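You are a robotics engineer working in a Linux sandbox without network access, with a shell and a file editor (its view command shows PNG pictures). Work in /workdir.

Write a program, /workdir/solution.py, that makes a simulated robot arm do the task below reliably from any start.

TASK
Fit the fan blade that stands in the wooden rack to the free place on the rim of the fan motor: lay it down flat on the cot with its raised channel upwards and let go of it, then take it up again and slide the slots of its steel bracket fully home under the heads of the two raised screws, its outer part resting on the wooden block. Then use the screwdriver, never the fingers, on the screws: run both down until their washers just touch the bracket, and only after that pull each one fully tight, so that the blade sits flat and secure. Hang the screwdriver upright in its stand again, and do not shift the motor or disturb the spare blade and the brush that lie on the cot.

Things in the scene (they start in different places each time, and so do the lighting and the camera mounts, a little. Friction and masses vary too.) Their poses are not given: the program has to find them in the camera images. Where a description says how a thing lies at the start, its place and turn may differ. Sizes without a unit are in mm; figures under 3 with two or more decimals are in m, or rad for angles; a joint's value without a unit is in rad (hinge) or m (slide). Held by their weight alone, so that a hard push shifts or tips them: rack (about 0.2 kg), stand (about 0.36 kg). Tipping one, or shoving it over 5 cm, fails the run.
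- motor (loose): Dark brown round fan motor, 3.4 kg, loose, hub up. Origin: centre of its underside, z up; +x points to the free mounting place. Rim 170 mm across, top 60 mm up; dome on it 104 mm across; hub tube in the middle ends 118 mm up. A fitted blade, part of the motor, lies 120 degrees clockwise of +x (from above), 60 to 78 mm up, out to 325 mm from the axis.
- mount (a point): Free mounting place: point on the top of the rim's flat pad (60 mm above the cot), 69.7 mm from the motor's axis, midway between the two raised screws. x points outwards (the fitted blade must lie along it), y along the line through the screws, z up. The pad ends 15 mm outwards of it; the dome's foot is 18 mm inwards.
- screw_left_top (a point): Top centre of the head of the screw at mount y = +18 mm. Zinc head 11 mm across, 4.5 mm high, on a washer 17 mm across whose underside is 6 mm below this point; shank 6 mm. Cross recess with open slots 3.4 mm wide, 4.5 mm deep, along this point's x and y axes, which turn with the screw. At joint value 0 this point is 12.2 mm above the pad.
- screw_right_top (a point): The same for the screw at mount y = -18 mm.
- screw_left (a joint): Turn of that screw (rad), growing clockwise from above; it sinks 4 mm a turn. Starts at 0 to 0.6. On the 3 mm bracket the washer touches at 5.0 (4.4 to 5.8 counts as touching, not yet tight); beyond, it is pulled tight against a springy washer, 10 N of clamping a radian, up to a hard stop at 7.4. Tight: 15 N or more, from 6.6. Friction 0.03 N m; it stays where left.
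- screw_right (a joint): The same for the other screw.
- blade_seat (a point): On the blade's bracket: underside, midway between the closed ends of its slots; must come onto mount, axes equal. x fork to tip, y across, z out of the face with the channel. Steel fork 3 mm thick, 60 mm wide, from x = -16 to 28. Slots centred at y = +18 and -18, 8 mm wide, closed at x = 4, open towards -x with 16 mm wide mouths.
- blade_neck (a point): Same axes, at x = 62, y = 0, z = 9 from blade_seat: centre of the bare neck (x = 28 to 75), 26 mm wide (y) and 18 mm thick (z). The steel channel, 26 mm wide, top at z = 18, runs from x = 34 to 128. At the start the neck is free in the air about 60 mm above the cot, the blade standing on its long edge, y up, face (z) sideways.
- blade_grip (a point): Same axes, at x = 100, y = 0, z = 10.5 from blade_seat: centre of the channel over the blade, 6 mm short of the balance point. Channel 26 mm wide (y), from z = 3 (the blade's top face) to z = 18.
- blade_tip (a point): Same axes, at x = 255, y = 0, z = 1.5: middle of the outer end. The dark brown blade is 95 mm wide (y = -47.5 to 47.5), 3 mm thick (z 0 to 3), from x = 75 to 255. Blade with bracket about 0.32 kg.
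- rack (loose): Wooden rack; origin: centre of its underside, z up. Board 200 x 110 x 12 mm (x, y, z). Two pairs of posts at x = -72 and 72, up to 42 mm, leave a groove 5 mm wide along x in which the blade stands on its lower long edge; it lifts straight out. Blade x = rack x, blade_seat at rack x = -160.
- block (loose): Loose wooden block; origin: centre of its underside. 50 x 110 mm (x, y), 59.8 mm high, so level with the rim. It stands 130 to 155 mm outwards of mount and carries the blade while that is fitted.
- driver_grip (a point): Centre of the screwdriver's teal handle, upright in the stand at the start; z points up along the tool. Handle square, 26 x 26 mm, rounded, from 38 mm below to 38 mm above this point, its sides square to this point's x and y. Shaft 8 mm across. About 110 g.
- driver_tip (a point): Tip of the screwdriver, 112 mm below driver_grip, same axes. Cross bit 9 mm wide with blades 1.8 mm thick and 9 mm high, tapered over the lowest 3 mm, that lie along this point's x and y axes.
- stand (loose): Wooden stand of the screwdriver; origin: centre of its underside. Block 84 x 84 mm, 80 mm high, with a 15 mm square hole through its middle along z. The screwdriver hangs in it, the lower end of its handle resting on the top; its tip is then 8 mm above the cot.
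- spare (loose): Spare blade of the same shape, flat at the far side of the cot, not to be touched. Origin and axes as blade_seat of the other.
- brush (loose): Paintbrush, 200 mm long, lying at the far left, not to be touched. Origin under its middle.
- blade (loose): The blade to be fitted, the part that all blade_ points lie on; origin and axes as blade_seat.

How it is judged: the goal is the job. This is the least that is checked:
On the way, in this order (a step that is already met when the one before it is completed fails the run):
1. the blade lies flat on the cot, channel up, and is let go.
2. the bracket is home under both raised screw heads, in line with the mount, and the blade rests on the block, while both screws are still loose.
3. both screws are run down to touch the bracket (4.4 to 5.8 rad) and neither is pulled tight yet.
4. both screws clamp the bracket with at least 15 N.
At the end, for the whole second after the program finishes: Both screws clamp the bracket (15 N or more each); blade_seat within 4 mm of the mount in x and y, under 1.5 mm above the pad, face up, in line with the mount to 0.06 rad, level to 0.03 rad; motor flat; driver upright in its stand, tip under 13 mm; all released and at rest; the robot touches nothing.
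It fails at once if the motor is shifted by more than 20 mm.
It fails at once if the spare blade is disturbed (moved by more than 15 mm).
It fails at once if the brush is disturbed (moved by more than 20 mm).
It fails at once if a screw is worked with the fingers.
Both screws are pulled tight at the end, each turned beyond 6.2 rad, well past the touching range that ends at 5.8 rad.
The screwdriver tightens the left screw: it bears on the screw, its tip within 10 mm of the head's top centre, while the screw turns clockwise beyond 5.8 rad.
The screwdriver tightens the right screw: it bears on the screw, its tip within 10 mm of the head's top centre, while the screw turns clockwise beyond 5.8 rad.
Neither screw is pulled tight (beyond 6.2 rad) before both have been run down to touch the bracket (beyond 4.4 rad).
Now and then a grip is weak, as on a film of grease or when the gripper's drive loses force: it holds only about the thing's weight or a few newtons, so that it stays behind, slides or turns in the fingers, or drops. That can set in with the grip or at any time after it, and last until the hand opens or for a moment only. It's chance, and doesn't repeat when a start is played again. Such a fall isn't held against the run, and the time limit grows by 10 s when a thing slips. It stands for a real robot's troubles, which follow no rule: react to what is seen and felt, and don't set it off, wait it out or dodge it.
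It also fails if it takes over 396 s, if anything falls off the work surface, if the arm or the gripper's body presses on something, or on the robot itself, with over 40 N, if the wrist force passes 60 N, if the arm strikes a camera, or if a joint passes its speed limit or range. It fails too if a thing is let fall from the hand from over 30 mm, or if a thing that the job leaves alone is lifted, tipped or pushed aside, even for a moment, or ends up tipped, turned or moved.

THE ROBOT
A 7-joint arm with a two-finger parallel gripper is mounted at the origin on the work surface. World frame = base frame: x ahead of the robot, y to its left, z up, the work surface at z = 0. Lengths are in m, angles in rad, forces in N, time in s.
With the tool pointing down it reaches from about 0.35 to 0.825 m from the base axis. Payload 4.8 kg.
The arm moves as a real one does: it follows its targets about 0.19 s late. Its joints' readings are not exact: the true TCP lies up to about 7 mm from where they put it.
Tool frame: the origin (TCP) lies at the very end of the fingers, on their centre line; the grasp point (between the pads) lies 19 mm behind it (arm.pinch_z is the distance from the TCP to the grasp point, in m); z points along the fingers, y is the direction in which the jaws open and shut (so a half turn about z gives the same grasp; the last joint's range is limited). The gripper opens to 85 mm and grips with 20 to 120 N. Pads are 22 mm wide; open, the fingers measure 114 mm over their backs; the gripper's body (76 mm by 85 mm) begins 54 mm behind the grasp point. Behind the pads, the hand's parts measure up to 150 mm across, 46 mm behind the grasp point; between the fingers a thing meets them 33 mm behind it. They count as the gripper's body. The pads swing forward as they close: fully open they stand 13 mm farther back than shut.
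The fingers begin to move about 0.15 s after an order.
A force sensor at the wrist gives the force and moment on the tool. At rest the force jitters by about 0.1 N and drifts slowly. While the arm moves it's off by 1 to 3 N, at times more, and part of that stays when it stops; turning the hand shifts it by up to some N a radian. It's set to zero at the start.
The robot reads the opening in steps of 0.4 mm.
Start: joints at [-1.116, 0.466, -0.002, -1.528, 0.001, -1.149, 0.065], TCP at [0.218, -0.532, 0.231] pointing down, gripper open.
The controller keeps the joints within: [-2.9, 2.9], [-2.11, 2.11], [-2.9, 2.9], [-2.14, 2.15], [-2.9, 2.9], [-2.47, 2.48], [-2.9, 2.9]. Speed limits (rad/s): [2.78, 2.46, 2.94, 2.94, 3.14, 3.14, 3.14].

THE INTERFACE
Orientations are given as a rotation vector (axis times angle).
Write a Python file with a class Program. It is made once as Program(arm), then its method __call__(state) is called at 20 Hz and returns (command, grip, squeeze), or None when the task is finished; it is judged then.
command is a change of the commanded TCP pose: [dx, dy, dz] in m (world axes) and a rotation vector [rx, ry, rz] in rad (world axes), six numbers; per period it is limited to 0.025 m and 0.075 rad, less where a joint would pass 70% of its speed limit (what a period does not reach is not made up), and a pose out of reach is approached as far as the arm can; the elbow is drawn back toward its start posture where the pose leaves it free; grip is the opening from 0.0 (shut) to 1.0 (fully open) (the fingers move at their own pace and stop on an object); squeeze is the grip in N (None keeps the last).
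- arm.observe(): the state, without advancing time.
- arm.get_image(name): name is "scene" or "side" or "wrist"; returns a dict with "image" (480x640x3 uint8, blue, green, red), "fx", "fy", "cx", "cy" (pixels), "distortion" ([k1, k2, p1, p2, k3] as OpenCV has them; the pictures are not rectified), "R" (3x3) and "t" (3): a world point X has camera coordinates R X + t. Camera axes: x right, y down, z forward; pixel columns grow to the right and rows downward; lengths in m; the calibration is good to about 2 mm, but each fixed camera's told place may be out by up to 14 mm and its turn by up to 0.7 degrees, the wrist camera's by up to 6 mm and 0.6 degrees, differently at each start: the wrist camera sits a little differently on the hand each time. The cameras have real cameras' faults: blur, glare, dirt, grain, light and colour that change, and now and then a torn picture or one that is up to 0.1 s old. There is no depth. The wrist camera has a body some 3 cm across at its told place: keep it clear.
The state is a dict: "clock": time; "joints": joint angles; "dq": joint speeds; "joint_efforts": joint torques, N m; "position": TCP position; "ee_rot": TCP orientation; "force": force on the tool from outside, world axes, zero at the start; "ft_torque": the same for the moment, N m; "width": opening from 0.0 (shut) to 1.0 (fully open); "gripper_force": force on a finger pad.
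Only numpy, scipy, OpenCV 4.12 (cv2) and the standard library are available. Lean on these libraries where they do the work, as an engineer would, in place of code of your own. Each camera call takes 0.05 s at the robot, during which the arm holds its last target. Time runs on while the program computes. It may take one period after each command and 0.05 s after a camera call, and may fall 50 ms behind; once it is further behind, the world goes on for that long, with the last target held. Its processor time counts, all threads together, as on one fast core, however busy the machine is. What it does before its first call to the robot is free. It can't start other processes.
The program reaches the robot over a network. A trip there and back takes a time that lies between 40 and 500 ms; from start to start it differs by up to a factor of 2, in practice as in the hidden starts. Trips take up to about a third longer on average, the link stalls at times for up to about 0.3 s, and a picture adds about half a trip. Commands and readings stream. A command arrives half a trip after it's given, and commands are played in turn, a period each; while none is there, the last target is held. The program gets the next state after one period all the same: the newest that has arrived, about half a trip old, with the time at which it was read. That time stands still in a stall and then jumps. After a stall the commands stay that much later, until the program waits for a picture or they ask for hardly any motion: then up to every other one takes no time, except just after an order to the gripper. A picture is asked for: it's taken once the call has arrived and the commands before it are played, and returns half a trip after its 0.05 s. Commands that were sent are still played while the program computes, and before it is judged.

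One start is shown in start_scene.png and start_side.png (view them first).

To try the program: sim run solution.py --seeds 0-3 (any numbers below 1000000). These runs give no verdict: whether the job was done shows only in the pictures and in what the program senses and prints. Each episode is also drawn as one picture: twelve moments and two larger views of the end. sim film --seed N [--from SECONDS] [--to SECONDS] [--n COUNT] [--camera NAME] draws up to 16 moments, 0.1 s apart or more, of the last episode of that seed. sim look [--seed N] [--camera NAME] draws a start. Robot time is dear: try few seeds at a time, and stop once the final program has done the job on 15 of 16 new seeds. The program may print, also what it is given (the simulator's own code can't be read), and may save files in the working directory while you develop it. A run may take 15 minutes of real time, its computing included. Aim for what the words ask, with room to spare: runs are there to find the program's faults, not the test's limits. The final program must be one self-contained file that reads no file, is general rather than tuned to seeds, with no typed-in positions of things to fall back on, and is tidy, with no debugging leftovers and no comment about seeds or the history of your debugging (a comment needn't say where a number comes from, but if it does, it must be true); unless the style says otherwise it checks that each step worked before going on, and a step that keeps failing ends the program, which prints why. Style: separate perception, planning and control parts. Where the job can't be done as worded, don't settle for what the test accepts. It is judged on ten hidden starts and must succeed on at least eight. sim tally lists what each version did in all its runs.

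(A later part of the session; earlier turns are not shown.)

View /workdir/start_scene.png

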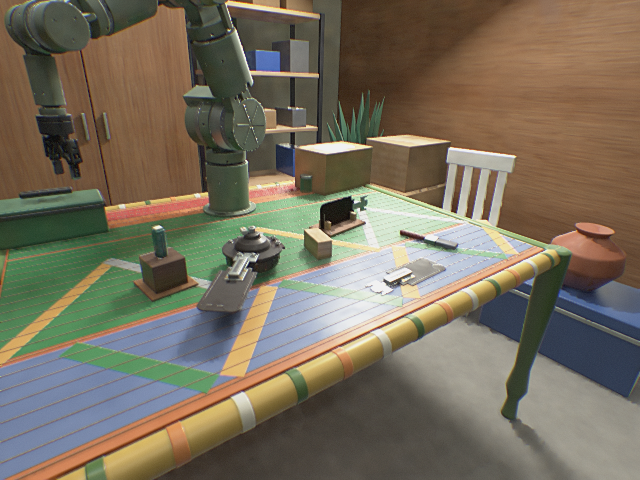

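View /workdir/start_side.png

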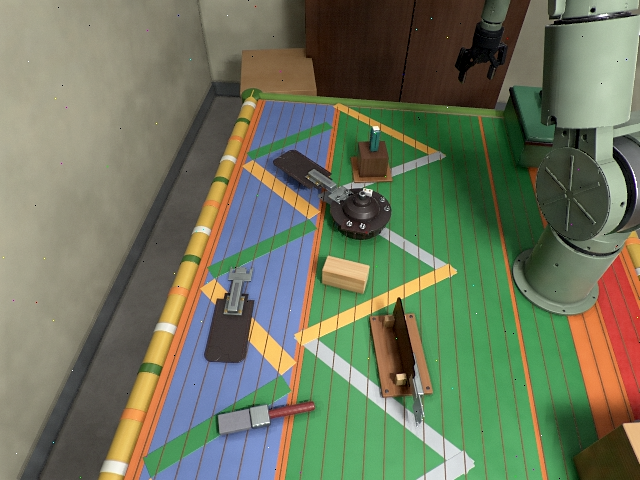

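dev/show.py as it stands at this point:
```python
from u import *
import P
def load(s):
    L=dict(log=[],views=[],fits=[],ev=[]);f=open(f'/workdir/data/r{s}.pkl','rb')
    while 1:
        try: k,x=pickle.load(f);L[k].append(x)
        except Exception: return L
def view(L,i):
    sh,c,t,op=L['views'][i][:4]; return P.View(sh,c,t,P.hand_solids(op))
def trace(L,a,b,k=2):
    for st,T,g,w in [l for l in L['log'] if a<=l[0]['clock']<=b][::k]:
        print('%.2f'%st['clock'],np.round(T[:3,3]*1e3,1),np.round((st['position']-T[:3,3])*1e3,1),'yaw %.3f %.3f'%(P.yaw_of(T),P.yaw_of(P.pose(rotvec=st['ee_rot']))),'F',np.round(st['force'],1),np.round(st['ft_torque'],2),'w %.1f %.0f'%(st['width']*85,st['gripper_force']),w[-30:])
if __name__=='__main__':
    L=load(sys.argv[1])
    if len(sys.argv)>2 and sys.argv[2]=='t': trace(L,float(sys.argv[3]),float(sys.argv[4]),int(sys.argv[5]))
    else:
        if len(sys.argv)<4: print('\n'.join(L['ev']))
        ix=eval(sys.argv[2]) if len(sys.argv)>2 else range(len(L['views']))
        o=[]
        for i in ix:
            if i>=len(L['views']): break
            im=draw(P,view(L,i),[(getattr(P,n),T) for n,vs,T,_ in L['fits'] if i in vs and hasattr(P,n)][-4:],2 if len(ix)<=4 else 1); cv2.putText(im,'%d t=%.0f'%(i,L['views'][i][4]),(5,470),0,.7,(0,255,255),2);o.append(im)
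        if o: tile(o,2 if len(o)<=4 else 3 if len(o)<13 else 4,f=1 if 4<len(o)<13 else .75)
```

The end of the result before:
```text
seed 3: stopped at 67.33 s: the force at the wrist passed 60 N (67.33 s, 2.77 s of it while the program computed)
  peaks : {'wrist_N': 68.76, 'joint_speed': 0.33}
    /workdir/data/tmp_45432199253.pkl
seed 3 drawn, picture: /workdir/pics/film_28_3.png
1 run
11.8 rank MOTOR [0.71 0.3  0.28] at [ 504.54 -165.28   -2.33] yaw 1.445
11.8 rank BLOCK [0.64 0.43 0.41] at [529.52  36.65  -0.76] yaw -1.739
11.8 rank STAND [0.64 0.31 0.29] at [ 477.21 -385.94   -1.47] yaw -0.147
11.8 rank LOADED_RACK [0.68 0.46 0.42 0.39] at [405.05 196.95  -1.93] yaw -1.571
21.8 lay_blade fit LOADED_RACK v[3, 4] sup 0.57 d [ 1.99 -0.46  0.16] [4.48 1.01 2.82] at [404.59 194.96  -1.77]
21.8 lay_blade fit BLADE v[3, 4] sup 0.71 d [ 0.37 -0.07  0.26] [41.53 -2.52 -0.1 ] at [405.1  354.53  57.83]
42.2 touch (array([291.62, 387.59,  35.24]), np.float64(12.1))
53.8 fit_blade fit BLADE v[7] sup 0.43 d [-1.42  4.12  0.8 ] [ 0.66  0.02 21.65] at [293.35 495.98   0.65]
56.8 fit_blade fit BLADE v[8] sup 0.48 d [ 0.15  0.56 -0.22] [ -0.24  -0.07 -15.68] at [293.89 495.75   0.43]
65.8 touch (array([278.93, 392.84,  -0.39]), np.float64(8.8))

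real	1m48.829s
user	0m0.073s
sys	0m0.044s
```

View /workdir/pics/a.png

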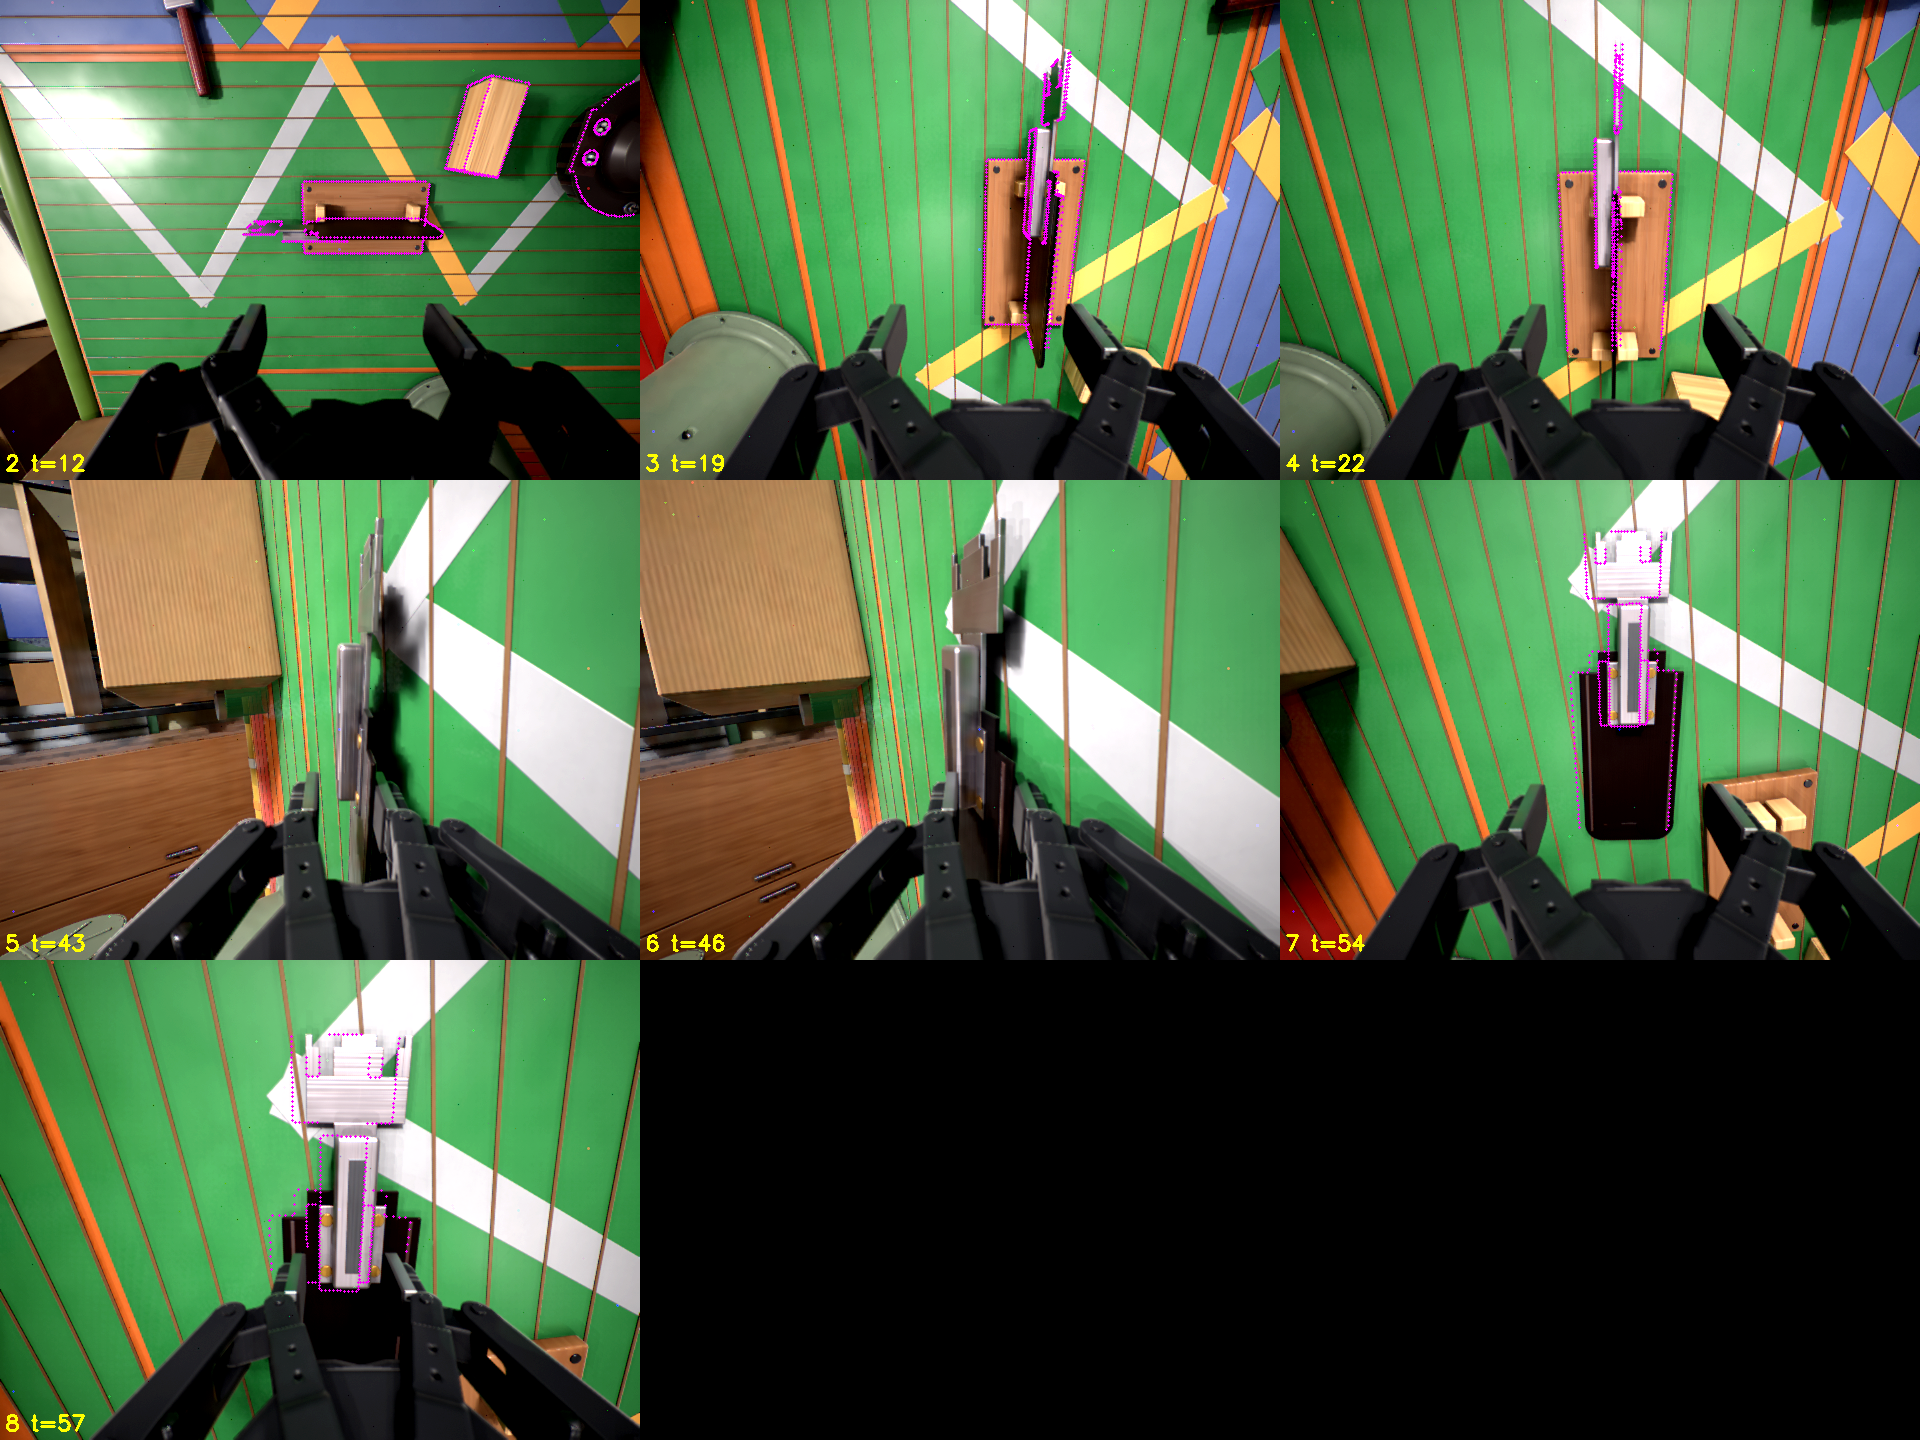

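```bash
cd /workdir/dev; python3 show.py 3 t 23 30 4; python3 show.py 3 t 40 49 4;  python3 show.py 3 t 58 68 2
```

```text
23.04 [400.7 248.5 119.7] [ 7.  -6.2 13.6] yaw 1.571 1.566 F [ 0.4  0.1 -0. ] [ 0.02  0.01 -0.  ] w 32.0 0 lay_blade/move/step
23.26 [400.9 248.5 115.4] [-0.5 -1.9  7.2] yaw 1.571 1.572 F [-0.6 -0.1 -0.3] [0.   0.05 0.  ] w 29.8 0 lay_blade/move/step
23.44 [401.3 248.5 105.5] [-1.  -0.1 15. ] yaw 1.571 1.572 F [-0.1 -0.3 -0.3] [-0.01  0.04  0.01] w 29.8 0 lay_blade/move/step
23.67 [401.9 248.5  94.2] [ 0.2 -0.1 25.9] yaw 1.571 1.570 F [-0.4 -0.4 -0.2] [0.   0.04 0.01] w 29.8 0 lay_blade/move/step
23.88 [402.2 248.5  86.8] [-0.  -0.8 26.2] yaw 1.571 1.571 F [-0.5  0.2  0.2] [0.   0.04 0.  ] w 29.8 0 lay_blade/move/step
24.07 [402.3 248.5  85.1] [-0.2 -1.3 16. ] yaw 1.571 1.574 F [-0.  -0.  -0.8] [-0.01  0.04  0.01] w 29.8 0 lay_blade/move/step
24.27 [402.3 248.5  85.1] [-0.8 -0.8  5.8] yaw 1.571 1.573 F [-0.6  0.  -0.4] [ 0.01  0.04 -0.  ] w 29.8 0 ay_blade/move/settle/wait/step
24.45 [402.3 248.5  85.1] [-0.7 -0.3  1.6] yaw 1.571 1.573 F [-0.4 -0.7 -0.4] [-0.01  0.05  0.  ] w 29.8 0 ay_blade/move/settle/wait/step
24.68 [402.3 248.5  85.1] [-0.1  0.1  1.1] yaw 1.571 1.572 F [-0.1 -0.5 -0.4] [0.01 0.04 0.02] w 29.8 0 ay_blade/move/settle/wait/step
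24.84 [402.3 248.5  85.1] [-0.2  0.3  1. ] yaw 1.571 1.572 F [-0.4 -0.3 -0.4] [-0.01  0.04  0.  ] w 29.8 0 grasp/_await_fingers/wait/step
25.07 [402.3 248.5  85.1] [-0.4 -0.8  0.3] yaw 1.571 1.570 F [-0.3 -0.3 -0.4] [-0.01  0.05 -0.  ] w 29.8 0 grasp/_await_fingers/wait/step
25.27 [402.3 248.5  85.1] [-0.2 -2.   0.1] yaw 1.571 1.569 F [-0.4 -0.1 -0.2] [0.01 0.04 0.  ] w 29.8 0 grasp/_await_fingers/wait/step
25.47 [402.3 248.5  85.1] [-0.1 -2.5  0.2] yaw 1.571 1.567 F [-0.2 -0.1 -0.2] [-0.    0.04  0.01] w 9.3 0 grasp/_await_fingers/wait/step
25.68 [402.3 248.5  85.1] [-0.6 -1.9  0.2] yaw 1.571 1.569 F [ 0.4 -1.  -1.6] [-0.14 -0.11  0.02] w 2.5 25 grasp/_await_fingers/wait/step
25.86 [402.3 248.5  85.1] [-0.9 -1.8  0.1] yaw 1.571 1.571 F [ 1.   0.2 14.4] [ 0.12 -0.44 -0.02] w 2.5 28 lay_blade/grasp/wait/step
26.07 [402.3 248.5  85.2] [-1.  -1.8  0.1] yaw 1.571 1.571 F [ 1.9  0.1 20.3] [ 0.01 -0.74 -0.01] w 1.4 68 lay_blade/move/step
26.27 [402.3 248.5  87. ] [-1.  -1.8 -1.6] yaw 1.571 1.570 F [ 1.8 -0.9  6.8] [-0.19 -0.57  0.01] w 1.4 67 lay_blade/move/step
26.47 [402.3 248.5  93.5] [-0.9 -1.7 -8.2] yaw 1.571 1.571 F [ 0.5 -1.7 10.6] [-0.34 -0.26 -0.01] w 1.4 67 lay_blade/move/step
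26.67 [402.3 248.5 104.2] [ -0.9  -1.8 -18.9] yaw 1.571 1.570 F [ 1.9 -0.2  7.1] [ 0.01 -0.56 -0.01] w 1.4 67 lay_blade/move/step
26.88 [402.3 248.5 116. ] [ -2.1  -2.2 -29.2] yaw 1.571 1.571 F [-0.1 -0.4 -3.9] [-0.02 -0.02  0.02] w 1.4 66 lay_blade/move/step
27.07 [402.3 248.5 126.7] [ -1.3  -0.8 -29. ] yaw 1.571 1.571 F [-1.1 -0.8 -3.7] [-0.02  0.17  0.01] w 1.4 66 lay_blade/move/step
27.27 [402.3 248.5 133.2] [ -0.5   1.  -20.9] yaw 1.571 1.568 F [-1.8  0.4 -3.4] [ 0.03  0.2  -0.01] w 1.4 66 lay_blade/move/step
27.45 [402.3 248.5 135. ] [  0.1   0.3 -12.9] yaw 1.571 1.570 F [-0.5 -0.1 -3.7] [-0.02  0.06 -0.  ] w 1.4 66 lay_blade/move/step
27.68 [402.2 248.6 135.1] [ 0.2 -0.2 -3.9] yaw 1.571 1.570 F [-0.6 -0.7 -3.2] [-0.02  0.07  0.  ] w 1.4 66 lay_blade/move/step
27.88 [400.7 250.4 135. ] [ 1.8 -2.2  0. ] yaw 1.569 1.571 F [-0.3 -0.8 -3.6] [-0.01  0.06  0.01] w 1.4 66 lay_blade/move/step
28.06 [394.9 257.8 134.4] [ 7.4 -9.8  1. ] yaw 1.561 1.571 F [-0.5 -0.5 -3.5] [-0.02  0.08 -0.  ] w 1.4 66 lay_blade/move/step
28.27 [384.2 271.2 133.5] [ 17.7 -23.3   2.9] yaw 1.546 1.571 F [-0.6 -0.8 -3.6] [-0.02  0.07  0.  ] w 1.4 66 lay_blade/move/step
28.47 [371.4 287.4 132.4] [ 28.  -35.    6.9] yaw 1.529 1.570 F [-0.7  0.1 -3.6] [-0.    0.05  0.01] w 1.4 66 lay_blade/move/step
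28.66 [358.3 303.7 131.2] [ 33.9 -42.4   7.2] yaw 1.511 1.559 F [-0.6 -1.1 -3.7] [-0.05 -0.08 -0.01] w 1.4 66 lay_blade/move/step
28.87 [345.3 320.1 130.1] [ 35.5 -44.2   6.5] yaw 1.493 1.542 F [-0.7  0.1 -3.4] [-0.02 -0.25  0.01] w 1.4 66 lay_blade/move/step
29.07 [332.3 336.5 129. ] [ 36.  -44.6   5.7] yaw 1.476 1.523 F [-0.2 -0.9 -3.4] [-0.02 -0.42  0.01] w 1.4 66 lay_blade/move/step
29.27 [319.3 352.8 127.8] [ 35.5 -44.    5.3] yaw 1.458 1.508 F [ 0.  -0.9 -2.6] [-0.04 -0.59 -0.  ] w 1.4 66 lay_blade/move/step
29.46 [306.7 368.6 126.7] [ 36.2 -44.7   5.2] yaw 1.441 1.492 F [-0.5 -0.  -2.7] [-0.07 -0.74  0.01] w 1.4 66 lay_blade/move/step
29.68 [297.  380.8 125.9] [ 31.8 -39.1   4.5] yaw 1.428 1.472 F [ 0.1 -0.1 -3.4] [-0.1  -0.89  0.  ] w 1.4 66 lay_blade/move/step
29.87 [292.5 386.5 125.5] [ 24.  -29.2   3.4] yaw 1.422 1.455 F [ 0.2 -0.5 -2.9] [-0.13 -1.02 -0.01] w 1.4 66 lay_blade/move/step
40.04 [291.6 387.6  36.7] [ 0.2 -0.4  1.5] yaw 1.420 1.419 F [-0.5 -0.4 -2.9] [-0.19 -1.21  0.01] w 1.4 66 lay_blade/_t/touch/step
40.27 [291.6 387.6  36.4] [ 0.1 -0.4  1.4] yaw 1.420 1.419 F [-0.4 -0.2 -2.7] [-0.2  -1.2   0.02] w 1.4 66 lay_blade/_t/touch/step
40.47 [291.6 387.6  36.1] [ 0.  -0.4  1.4] yaw 1.420 1.419 F [-0.3 -0.6 -3.1] [-0.19 -1.2  -0.  ] w 1.4 66 lay_blade/_t/touch/step
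40.67 [291.6 387.6  35.8] [-0.1 -0.5  1.4] yaw 1.420 1.419 F [-0.5 -0.5 -2.7] [-0.19 -1.21  0.01] w 1.4 66 lay_blade/_t/touch/step
40.87 [291.6 387.6  35.5] [-0.2 -0.5  1.5] yaw 1.420 1.419 F [-0.5 -0.5 -2.8] [-0.19 -1.2  -0.  ] w 1.4 66 lay_blade/_t/touch/step
41.08 [291.6 387.6  35.2] [ 0.2 -0.3  1.4] yaw 1.420 1.419 F [-0.8 -0.3 -2.7] [-0.19 -1.21  0.02] w 1.4 66 lay_blade/_t/touch/step
41.27 [291.6 387.6  34.9] [ 0.4 -0.2  1.4] yaw 1.420 1.419 F [-0.6 -0.4 -2.9] [-0.2  -1.22  0.01] w 1.4 66 lay_blade/_t/touch/step
41.47 [291.6 387.6  34.6] [ 0.6 -0.5  1.4] yaw 1.420 1.418 F [-0.2 -0.5 -2.7] [-0.2  -1.2   0.01] w 1.4 66 lay_blade/_t/touch/step
41.65 [291.6 387.6  34.3] [ 0.5 -0.5  1.5] yaw 1.420 1.418 F [-0.2 -0.1 -2.7] [-0.19 -1.13 -0.01] w 1.4 66 lay_blade/_t/touch/step
41.88 [291.6 387.6  34. ] [ 0.4 -0.6  1.5] yaw 1.420 1.419 F [-0.1 -0.4 -1.5] [-0.12 -0.9  -0.03] w 1.4 66 lay_blade/_t/touch/step
42.02 [291.6 387.6  33.7] [ 0.3 -0.7  1.6] yaw 1.420 1.419 F [ 0.1 -0.3 -0.8] [-0.08 -0.74 -0.06] w 1.4 66 lay_blade/_t/touch/step
42.23 [291.5 387.6  35.5] [ 0.5 -0.7 -0.6] yaw 1.420 1.418 F [ 0.4 -1.2  1. ] [-0.09 -0.31  0.12] w 1.4 67 lay_blade/step
42.48 [290.2 387.8  38. ] [ 1.3 -0.6 -3.2] yaw 1.420 1.419 F [ 0.3 -0.8  1.6] [-0.08 -0.21  0.08] w 1.4 67 lay_blade/step
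42.67 [288.9 388.   40.7] [ 2.7 -0.9 -5.9] yaw 1.420 1.419 F [-0.8 -0.3 -0.6] [-0.11 -0.64  0.02] w 2.9 5 lay_blade/step
42.87 [287.5 388.2  43.4] [ 4.1 -1.1 -8.6] yaw 1.420 1.419 F [-0.6 -0.2 -2.3] [-0.15 -0.87  0.03] w 7.2 1 lay_blade/step
43.06 [286.2 388.4  46.1] [ 6.6 -1.1 -8.7] yaw 1.420 1.420 F [-0.6  0.1 -1.9] [-0.12 -0.84 -0.01] w 12.2 1 lay_blade/step
43.27 [285.8 388.5  46.8] [ 4.4 -1.1 -4.2] yaw 1.420 1.419 F [-1.5 -0.5 -0.8] [-0.15 -0.83  0.02] w 18.7 1 lay_blade/wait/step
43.47 [285.8 388.5  46.8] [ 2.1 -0.3 -1.4] yaw 1.420 1.419 F [-2.  -0.6 -1. ] [-0.14 -0.83  0.03] w 24.8 1 lay_blade/step
44.12 [286.4 388.4  46.2] [-0.3 -0.3  1.3] yaw 1.420 1.419 F [-0.7 -0.4 -2.1] [-0.12 -0.9  -0.01] w 29.1 1 lay_blade/step
44.35 [288.4 388.1  44.1] [-2.4 -0.   3.4] yaw 1.420 1.419 F [-0.7 -0.  -2.1] [-0.13 -0.91  0.  ] w 29.1 1 lay_blade/step
44.55 [290.8 387.7  41.4] [-4.6  0.5  5.7] yaw 1.420 1.418 F [-0.7 -0.5 -1.6] [-0.12 -0.86  0.02] w 29.1 1 lay_blade/step
44.74 [293.2 387.4  38.7] [-6.1  1.4  7.2] yaw 1.420 1.416 F [-0.4 -0.3 -1.5] [-0.12 -0.83 -0.01] w 29.1 1 lay_blade/step
44.93 [295.4 387.   36. ] [-7.   2.2  8.8] yaw 1.420 1.415 F [-1.  -0.3 -1.6] [-0.1  -0.79 -0.03] w 29.1 1 lay_blade/step
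45.15 [297.5 386.7  33.3] [-5.6  1.1  8.1] yaw 1.420 1.418 F [-0.5 -0.4 -2.2] [-0.1  -0.79  0.  ] w 29.1 1 lay_blade/step
45.35 [299.4 386.4  30.6] [-5.3  0.6  7.7] yaw 1.420 1.419 F [-0.4 -0.1 -1.5] [-0.11 -0.79 -0.02] w 29.1 1 lay_blade/step
45.53 [301.3 386.1  27.8] [-5.1  0.5  7.9] yaw 1.420 1.419 F [-0.8 -0.3 -1.4] [-0.11 -0.78 -0.01] w 29.1 1 lay_blade/step
45.74 [303.  385.9  25.1] [-4.6  0.3  7.8] yaw 1.420 1.419 F [-0.8 -0.2 -1.3] [-0.12 -0.78  0.  ] w 29.1 1 lay_blade/step
45.94 [304.6 385.6  22.4] [-4.3  0.3  7.7] yaw 1.420 1.419 F [-0.9 -0.1 -1.4] [-0.11 -0.76  0.  ] w 29.1 1 lay_blade/step
46.13 [305.9 385.4  20. ] [-3.9  0.2  7.5] yaw 1.420 1.419 F [-1.2 -0.3 -1.6] [-0.1  -0.74  0.  ] w 29.1 1 lay_blade/step
46.35 [306.3 385.4  19.1] [-2.5 -0.   5.5] yaw 1.420 1.419 F [-0.9 -0.  -1.6] [-0.11 -0.75  0.  ] w 29.1 1 lay_blade/step
47.01 [306.4 385.3  19.1] [ 0.1 -0.4  0.8] yaw 1.420 1.419 F [-0.6 -0.3 -1.5] [-0.11 -0.72 -0.  ] w 29.1 1 lay_blade/move/step
47.21 [307.8 385.1  19.1] [-1.2 -0.2  0.7] yaw 1.420 1.419 F [-0.4 -0.3 -1.7] [-0.09 -0.73 -0.  ] w 29.1 1 lay_blade/move/step
47.38 [311.1 384.6  19.1] [-4.6  0.3  0.7] yaw 1.420 1.419 F [-0.6 -0.4 -1.4] [-0.1  -0.73  0.  ] w 29.1 1 lay_blade/move/step
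47.58 [314.9 384.1  19.1] [-8.3  0.8  0.7] yaw 1.420 1.419 F [-0.7  0.  -1.5] [-0.1  -0.73 -0.01] w 29.1 1 lay_blade/move/step
47.81 [318.7 383.5  19.1] [-11.7   0.5   0.3] yaw 1.420 1.421 F [-0.7 -0.2 -2.2] [-0.12 -0.76 -0.01] w 29.1 1 lay_blade/move/step
47.99 [322.5 382.9  19.1] [-10.9   1.6   2. ] yaw 1.420 1.424 F [-0.4 -0.3 -2. ] [-0.1  -0.74  0.02] w 29.1 1 lay_blade/move/step
48.20 [326.3 382.3  19.1] [-10.3   0.9   0.6] yaw 1.420 1.421 F [-0.6 -0.2 -1.4] [-0.1  -0.75 -0.01] w 29.1 1 lay_blade/move/step
48.40 [329.7 381.8  19.1] [-9.7  0.3 -0. ] yaw 1.420 1.419 F [-0.6  0.1 -1.5] [-0.1  -0.74  0.  ] w 29.1 1 lay_blade/move/step
48.61 [331.  381.6  19.1] [-6.6  0.5  0.7] yaw 1.420 1.419 F [-0.7 -0.  -1.6] [-0.11 -0.74  0.01] w 29.1 1 lay_blade/move/step
48.80 [331.1 381.6  19.2] [-3.2  0.1  0.7] yaw 1.420 1.419 F [-0.4 -0.1  0.1] [-0.08 -0.55  0.  ] w 29.1 0 lay_blade/rise_to/move/step
58.02 [278.9 392.8   8.9] [ 0.2 -1.1 18.5] yaw 1.427 1.439 F [-1.  -0.7 -0.4] [-0.    0.01 -0.01] w 43.8 0 fit_blade/move/step
58.09 [278.9 392.8   8.5] [ 0.6 -0.3 16.3] yaw 1.426 1.438 F [-0.5 -0.5 -0.3] [-0.    0.01  0.  ] w 43.8 0 fit_blade/move/step
58.22 [278.9 392.8   8.4] [ 0.8  0.2 10.1] yaw 1.426 1.436 F [-0.8 -0.2  0.4] [0.01 0.02 0.  ] w 43.8 0 it_blade/move/settle/wait/step
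58.27 [278.9 392.8   8.4] [0.7 0.2 7.4] yaw 1.426 1.433 F [-0.9 -0.3 -0.2] [-0.    0.01  0.01] w 43.8 0 it_blade/move/settle/wait/step
58.40 [278.9 392.8   8.4] [0.8 0.5 3.2] yaw 1.426 1.430 F [-0.5 -0.2 -0.5] [-0.02  0.01 -0.  ] w 43.8 0 it_blade/move/settle/wait/step
58.52 [278.9 392.8   8.4] [1.  1.  1.5] yaw 1.426 1.428 F [-0.4 -0.1 -0.3] [-0.02  0.01  0.01] w 43.8 0 it_blade/move/settle/wait/step
58.55 [278.9 392.8   8.4] [1.1 1.1 1.4] yaw 1.426 1.428 F [-0.3 -0.4 -0.1] [-0.01  0.01 -0.01] w 43.8 0 it_blade/move/settle/wait/step
58.72 [278.9 392.8   8.4] [1.3 1.5 1.5] yaw 1.426 1.427 F [-0.5 -0.4  0.1] [-0.01  0.03  0.  ] w 43.8 0 it_blade/move/settle/wait/step
58.83 [278.9 392.8   8.4] [1.3 1.5 1.5] yaw 1.426 1.426 F [-0.5 -0.3 -0.1] [ 0.    0.02 -0.01] w 43.8 0 it_blade/move/settle/wait/step
58.90 [278.9 392.8   8.4] [1.1 1.2 1.5] yaw 1.426 1.426 F [-0.9 -0.3  0.1] [-0.    0.01  0.  ] w 43.8 0 fit_blade/_t/touch/step
59.02 [278.9 392.8   8.2] [0.4 0.  1.3] yaw 1.426 1.425 F [-0.2 -0.4 -0.3] [-0.  0. -0.] w 43.8 0 fit_blade/_t/touch/step
59.12 [278.9 392.8   8.1] [ 0.3 -0.1  1.5] yaw 1.426 1.425 F [-0.3 -0.4 -0.1] [-0.01  0.    0.  ] w 43.8 0 fit_blade/_t/touch/step
59.23 [278.9 392.8   7.9] [ 0.3 -0.2  1.6] yaw 1.426 1.425 F [-0.4 -0.3 -0.2] [-0. -0. -0.] w 43.8 0 fit_blade/_t/touch/step
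59.33 [278.9 392.8   7.8] [ 0.2 -0.3  1.7] yaw 1.426 1.426 F [-0.2 -0.4 -0.1] [-0.02  0.01 -0.01] w 43.8 0 fit_blade/_t/touch/step
59.40 [278.9 392.8   7.6] [ 0.1 -0.5  1.6] yaw 1.426 1.426 F [-0.5 -0.4 -0.2] [-0.01  0.   -0.01] w 43.8 0 fit_blade/_t/touch/step
59.52 [278.9 392.8   7.5] [-0.2 -0.9  1.2] yaw 1.426 1.426 F [-0.6 -0.4 -0.2] [-0.01  0.01 -0.01] w 43.8 0 fit_blade/_t/touch/step
59.62 [278.9 392.8   7.3] [-0.3 -1.1  1.1] yaw 1.426 1.426 F [-0.5 -0.4  0.2] [-0.    0.01  0.  ] w 43.8 0 fit_blade/_t/touch/step
59.72 [278.9 392.8   7.2] [-0.4 -1.3  1.1] yaw 1.426 1.426 F [-0.2 -0.   0.3] [-0.    0.02 -0.01] w 43.8 0 fit_blade/_t/touch/step
59.79 [278.9 392.8   7. ] [-0.4 -1.3  1.2] yaw 1.426 1.426 F [-0.3 -0.2  0.1] [-0.    0.02  0.01] w 43.8 0 fit_blade/_t/touch/step
59.91 [278.9 392.8   6.9] [-0.2 -1.   1.2] yaw 1.426 1.426 F [-0.4 -0.2  0.2] [-0.    0.    0.01] w 43.8 0 fit_blade/_t/touch/step
59.98 [278.9 392.8   6.7] [-0.3 -1.1  1.3] yaw 1.426 1.426 F [-0.3 -0.3  0.3] [0.   0.02 0.  ] w 43.8 0 fit_blade/_t/touch/step
60.11 [278.9 392.8   6.6] [-0.4 -1.3  1.2] yaw 1.426 1.426 F [-0.3 -0.3 -0.2] [0.   0.01 0.  ] w 43.8 0 fit_blade/_t/touch/step
60.23 [278.9 392.8   6.4] [-0.5 -1.5  1.1] yaw 1.426 1.426 F [-0.4 -0.3 -0.1] [ 0.01  0.01 -0.01] w 43.8 0 fit_blade/_t/touch/step
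60.28 [278.9 392.8   6.3] [-0.5 -1.5  1.1] yaw 1.426 1.426 F [-0.6 -0.2 -0.6] [0.   0.03 0.01] w 43.8 0 fit_blade/_t/touch/step
60.38 [278.9 392.8   6.1] [-0.4 -1.4  1.1] yaw 1.426 1.426 F [-0.2 -0.3 -0.1] [-0.01  0.01 -0.01] w 43.8 0 fit_blade/_t/touch/step
60.52 [278.9 392.8   6. ] [-0.5 -1.5  1.1] yaw 1.426 1.426 F [-0.4 -0.2 -0.1] [ 0.    0.01 -0.01] w 43.8 0 fit_blade/_t/touch/step
60.62 [278.9 392.8   5.8] [-0.6 -1.7  1.1] yaw 1.426 1.426 F [-0.1 -0.3  0.1] [ 0.02 -0.03  0.01] w 43.8 0 fit_blade/_t/touch/step
60.73 [278.9 392.8   5.7] [-0.6 -1.8  1.1] yaw 1.426 1.426 F [ 0.1 -0.1  0.2] [ 0.   -0.1   0.02] w 43.8 0 fit_blade/_t/touch/step
60.82 [278.9 392.8   5.5] [-0.5 -1.6  1. ] yaw 1.426 1.426 F [-0.5 -0.5  0. ] [-0.    0.01  0.  ] w 43.8 0 fit_blade/_t/touch/step
60.92 [278.9 392.8   5.4] [-0.6 -1.7  1. ] yaw 1.426 1.426 F [0.1 0.  0.5] [ 0.03 -0.12  0.01] w 43.8 0 fit_blade/_t/touch/step
61.02 [278.9 392.8   5.2] [-0.7 -1.8  1. ] yaw 1.426 1.426 F [ 0.2 -0.   0.7] [ 0.05 -0.13  0.02] w 43.8 0 fit_blade/_t/touch/step
61.12 [278.9 392.8   5.1] [-0.4 -1.3  1.2] yaw 1.426 1.426 F [-0.5 -0.2  0.1] [-0.    0.02  0.01] w 43.8 0 fit_blade/_t/touch/step
61.23 [278.9 392.8   4.9] [ 0.2 -0.3  1.4] yaw 1.426 1.426 F [-0.3 -0.3  0.1] [0.02 0.   0.  ] w 43.8 0 fit_blade/_t/touch/step
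61.33 [278.9 392.8   4.8] [ 0.2 -0.3  1.4] yaw 1.426 1.426 F [-0.3 -0.1  0.3] [-0.01  0.01  0.  ] w 43.8 0 fit_blade/_t/touch/step
61.42 [278.9 392.8   4.6] [ 0.1 -0.5  1.4] yaw 1.426 1.426 F [-0.1 -0.4  0.1] [-0.01  0.01 -0.  ] w 43.8 0 fit_blade/_t/touch/step
61.48 [278.9 392.8   4.5] [ 0.1 -0.5  1.5] yaw 1.426 1.426 F [-0.5 -0.3  0.2] [0.01 0.   0.  ] w 43.8 0 fit_blade/_t/touch/step
61.62 [278.9 392.8   4.3] [-0.1 -0.7  1.3] yaw 1.426 1.426 F [-0.5 -0.1  0.1] [-0.    0.01 -0.  ] w 43.8 0 fit_blade/_t/touch/step
61.71 [278.9 392.8   4.2] [ 0.1 -0.5  1.3] yaw 1.426 1.426 F [-0.3 -0.   0.2] [ 0.  0. -0.] w 43.8 0 fit_blade/_t/touch/step
61.83 [278.9 392.8   4. ] [ 0.  -0.6  1.3] yaw 1.426 1.426 F [-0.4 -0.1 -0.1] [-0.01 -0.    0.  ] w 43.8 0 fit_blade/_t/touch/step
61.91 [278.9 392.8   3.9] [-0.  -0.7  1.4] yaw 1.426 1.426 F [-0.5 -0.1  0.1] [0.01 0.01 0.01] w 43.8 0 fit_blade/_t/touch/step
62.01 [278.9 392.8   3.7] [-0.1 -0.7  1.4] yaw 1.426 1.426 F [-0.2 -0.3  0. ] [-0.01 -0.    0.02] w 43.8 0 fit_blade/_t/touch/step
62.11 [278.9 392.8   3.6] [-0.1 -0.9  1.4] yaw 1.426 1.426 F [-0.4 -0.3 -0.1] [-0.01  0.   -0.  ] w 43.8 0 fit_blade/_t/touch/step
62.20 [278.9 392.8   3.4] [ 0.1 -0.5  1.4] yaw 1.426 1.426 F [-0.2 -0.5 -0.3] [-0.02  0.02  0.01] w 43.8 0 fit_blade/_t/touch/step
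62.32 [278.9 392.8   3.3] [0.5 0.1 1.6] yaw 1.426 1.426 F [-0.2  0.   0. ] [-0.    0.01 -0.  ] w 43.8 0 fit_blade/_t/touch/step
62.42 [278.9 392.8   3.1] [0.5 0.1 1.6] yaw 1.426 1.426 F [-0.3 -0.2  0. ] [0.01 0.02 0.  ] w 43.8 0 fit_blade/_t/touch/step
62.48 [278.9 392.8   3. ] [0.4 0.1 1.7] yaw 1.426 1.426 F [-0.2 -0.3  0. ] [-0.01  0.01  0.01] w 43.8 0 fit_blade/_t/touch/step
62.60 [278.9 392.8   2.8] [0.5 0.2 1.6] yaw 1.426 1.426 F [-0.3 -0.1 -0. ] [0.01 0.01 0.  ] w 43.8 0 fit_blade/_t/touch/step
62.72 [278.9 392.8   2.7] [0.5 0.2 1.6] yaw 1.426 1.426 F [-0.3 -0.3 -0.1] [-0.    0.01 -0.  ] w 43.8 0 fit_blade/_t/touch/step
62.82 [278.9 392.8   2.5] [0.4 0.  1.5] yaw 1.426 1.426 F [-0.6 -0.1 -0.1] [-0.01  0.01  0.  ] w 43.8 0 fit_blade/_t/touch/step
62.92 [278.9 392.8   2.4] [ 0.3 -0.1  1.5] yaw 1.426 1.426 F [-0.1 -0.3  0. ] [0.   0.02 0.01] w 43.8 0 fit_blade/_t/touch/step
63.01 [278.9 392.8   2.2] [ 0.3 -0.1  1.6] yaw 1.426 1.426 F [-0.9 -0.7 -0.1] [-0.02  0.01 -0.01] w 43.8 0 fit_blade/_t/touch/step
63.12 [278.9 392.8   2.1] [0.5 0.1 1.6] yaw 1.426 1.426 F [-0.8 -0.   0.1] [-0.    0.02  0.  ] w 43.8 0 fit_blade/_t/touch/step
63.23 [278.9 392.8   1.9] [0.4 0.1 1.6] yaw 1.426 1.426 F [-0.7 -0.1  0.1] [-0.01  0.02  0.02] w 43.8 0 fit_blade/_t/touch/step
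63.31 [278.9 392.8   1.8] [ 0.4 -0.   1.6] yaw 1.426 1.426 F [-0.5 -0.3 -0. ] [0.   0.   0.01] w 43.8 0 fit_blade/_t/touch/step
63.42 [278.9 392.8   1.6] [ 0.3 -0.1  1.6] yaw 1.426 1.426 F [-0.5 -0.2  0.2] [0.   0.02 0.  ] w 43.8 0 fit_blade/_t/touch/step
63.50 [278.9 392.8   1.5] [0.4 0.  1.6] yaw 1.426 1.426 F [-0.5  0.3 -0.1] [0.   0.   0.01] w 43.8 0 fit_blade/_t/touch/step
63.59 [278.9 392.8   1.3] [0.4 0.1 1.6] yaw 1.426 1.426 F [-0.6 -0.4 -0.1] [-0.01  0.02  0.  ] w 43.8 0 fit_blade/_t/touch/step
63.73 [278.9 392.8   1.2] [ 0.3 -0.1  1.5] yaw 1.426 1.426 F [-0.8 -0.4 -0.2] [-0.    0.01 -0.  ] w 43.8 0 fit_blade/_t/touch/step
63.83 [278.9 392.8   1. ] [ 0.3 -0.2  1.5] yaw 1.426 1.426 F [-0.7 -0.2  0.3] [-0.    0.01 -0.  ] w 43.8 0 fit_blade/_t/touch/step
63.88 [278.9 392.8   0.9] [ 0.2 -0.2  1.6] yaw 1.426 1.426 F [-0.4  0.  -0.1] [ 0. -0.  0.] w 43.8 0 fit_blade/_t/touch/step
64.02 [278.9 392.8   0.7] [0.4 0.  1.5] yaw 1.426 1.426 F [-0.6 -0.3 -0.1] [-0.    0.    0.01] w 43.8 0 fit_blade/_t/touch/step
64.10 [278.9 392.8   0.6] [ 0.4 -0.   1.6] yaw 1.426 1.426 F [-0.4 -0.6 -0.4] [-0.01  0.01 -0.01] w 43.8 0 fit_blade/_t/touch/step
64.17 [278.9 392.8   0.4] [ 0.3 -0.1  1.6] yaw 1.426 1.426 F [-0.3 -0.2 -0.2] [0.   0.01 0.01] w 43.8 0 fit_blade/_t/touch/step
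64.33 [278.9 392.8   0.3] [ 0.2 -0.3  1.5] yaw 1.426 1.426 F [-0.7 -0.5 -0. ] [-0.01  0.    0.  ] w 43.8 0 fit_blade/_t/touch/step
64.42 [278.9 392.8   0.1] [ 0.3 -0.1  1.5] yaw 1.426 1.426 F [-0.5 -0.1  0.1] [-0.    0.01 -0.  ] w 43.8 0 fit_blade/_t/touch/step
64.50 [278.9 392.8  -0. ] [ 0.4 -0.   1.5] yaw 1.426 1.426 F [-0.4 -0.2 -0. ] [0.01 0.01 0.  ] w 43.8 0 fit_blade/_t/touch/step
64.62 [278.9 392.8  -0.2] [ 0.3 -0.2  1.5] yaw 1.426 1.426 F [-0.7 -0.3 -0.1] [-0.01  0.01  0.  ] w 43.8 0 fit_blade/_t/touch/step
64.72 [278.9 392.8  -0.3] [ 0.2 -0.3  1.5] yaw 1.426 1.426 F [-0.4 -0.3 -0.1] [-0.01  0.01  0.01] w 43.8 0 fit_blade/_t/touch/step
64.83 [278.9 392.8  -0.5] [ 0.2 -0.3  1.5] yaw 1.426 1.426 F [-1.  -0.5  0. ] [-0.02  0.02  0.02] w 43.8 0 fit_blade/_t/touch/step
64.92 [278.9 392.8  -0.6] [ 0.4 -0.1  1.5] yaw 1.426 1.426 F [-0.9 -0.2 -0.1] [-0.01  0.01  0.01] w 43.8 0 fit_blade/_t/touch/step
65.02 [278.9 392.8  -0.8] [ 0.3 -0.2  1.5] yaw 1.426 1.426 F [-0.8 -0.3  0. ] [0.01 0.01 0.  ] w 43.8 0 fit_blade/_t/touch/step
65.08 [278.9 392.8  -0.9] [ 0.3 -0.2  1.6] yaw 1.426 1.426 F [-0.8 -0.3  0.1] [ 0.01  0.01 -0.  ] w 43.8 0 fit_blade/_t/touch/step
65.17 [278.9 392.8  -1.1] [ 0.2 -0.3  1.6] yaw 1.426 1.426 F [-0.7 -0.3  0. ] [ 0.01  0.   -0.01] w 43.8 0 fit_blade/_t/touch/step
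65.26 [278.9 392.8  -1.2] [ 0.1 -0.4  1.6] yaw 1.426 1.426 F [-0.8 -0.5 -0. ] [-0.01  0.01  0.  ] w 43.8 0 fit_blade/_t/touch/step
65.41 [278.9 392.8  -1.4] [ 0.3 -0.1  1.5] yaw 1.426 1.426 F [-0.6 -0.4 -0.1] [0.01 0.01 0.01] w 43.8 0 fit_blade/_t/touch/step
65.50 [278.9 392.8  -1.5] [ 0.3 -0.2  1.5] yaw 1.426 1.426 F [-0.5 -0.5 -0.1] [-0.    0.01  0.01] w 43.8 0 fit_blade/_t/touch/step
65.60 [278.9 392.8  -1.7] [ 0.2 -0.3  1.5] yaw 1.426 1.426 F [-0.6 -0.2 -0. ] [-0.01  0.    0.01] w 43.8 0 fit_blade/_t/touch/step
65.71 [278.9 392.8  -1.8] [ 0.1 -0.4  1.5] yaw 1.426 1.426 F [-0.2 -0.4 -0.1] [ 0.    0.01 -0.01] w 43.8 0 fit_blade/_t/touch/step
65.80 [278.9 392.8  -0.2] [ 0.3 -0.2 -0.2] yaw 1.426 1.426 F [-2.3 -1.2  8.3] [-0.15  0.58  0.02] w 43.8 4 fit_blade/move/step
65.92 [278.9 392.8   1.4] [ 0.2 -0.3 -1.8] yaw 1.426 1.426 F [-1.8 -0.8 10.3] [-0.07  0.55  0.03] w 43.8 5 fit_blade/move/step
66.01 [278.9 392.8   2.9] [ 0.2 -0.3 -3.4] yaw 1.426 1.426 F [-1.8 -0.4 12.8] [0.01 0.6  0.01] w 43.8 6 fit_blade/move/step
66.08 [278.9 392.8   3.1] [ 0.3 -0.2 -3.6] yaw 1.426 1.426 F [-3.8 -2.6 17.5] [-0.38  1.1   0.08] w 43.8 9 grasp/_await_fingers/wait/step
66.22 [278.9 392.8   3.1] [ 0.3 -0.2 -3.6] yaw 1.426 1.426 F [-4.  -1.5 18.1] [-0.2   1.18  0.05] w 43.8 9 grasp/_await_fingers/wait/step
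66.33 [278.9 392.8   3.1] [ 0.3 -0.2 -3.6] yaw 1.426 1.426 F [-3.9 -0.4 15. ] [-0.01  1.04  0.02] w 43.8 8 grasp/_await_fingers/wait/step
66.41 [278.9 392.8   3.1] [ 0.3 -0.3 -3.5] yaw 1.426 1.426 F [-3.6  0.6 11.9] [0.19 0.93 0.01] w 43.8 6 grasp/_await_fingers/wait/step
66.53 [278.9 392.8   3.1] [ 0.3 -0.3 -3.5] yaw 1.426 1.427 F [-2.3  1.5  7.7] [ 0.34  0.56 -0.03] w 43.8 4 grasp/_await_fingers/wait/step
66.62 [278.9 392.8   3.1] [ 0.6 -0.4 -3.2] yaw 1.426 1.426 F [ 2.6 -0.2 25.3] [0.16 0.06 0.07] w 42.0 21 grasp/_await_fingers/wait/step
66.71 [278.9 392.8   3.1] [ 1.  -0.5 -2.8] yaw 1.426 1.426 F [ 5.6  0.1 18.6] [-0.02 -0.54  0.05] w 38.8 18 grasp/_await_fingers/wait/step
66.82 [278.9 392.8   3.1] [ 1.2 -0.4 -2.5] yaw 1.426 1.426 F [ 1.7 -0.7 23.4] [0.11 0.07 0.06] w 35.9 21 grasp/_await_fingers/wait/step
66.92 [278.9 392.8   3.1] [ 1.2 -0.4 -2.5] yaw 1.426 1.425 F [ 2.8 -2.  18. ] [-0.3  -0.1   0.04] w 35.9 19 grasp/_await_fingers/wait/step
67.03 [278.9 392.8   3.1] [ 1.2 -0.4 -2.5] yaw 1.426 1.425 F [ 2.6 -2.1 18. ] [-0.3  -0.09  0.05] w 35.9 19 fit_blade/grasp/wait/step
67.11 [278.9 392.8   3.1] [ 1.2 -0.4 -2.5] yaw 1.426 1.425 F [ 2.5 -2.1 18. ] [-0.31 -0.09  0.04] w 35.9 19 fit_blade/grasp/wait/step
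```

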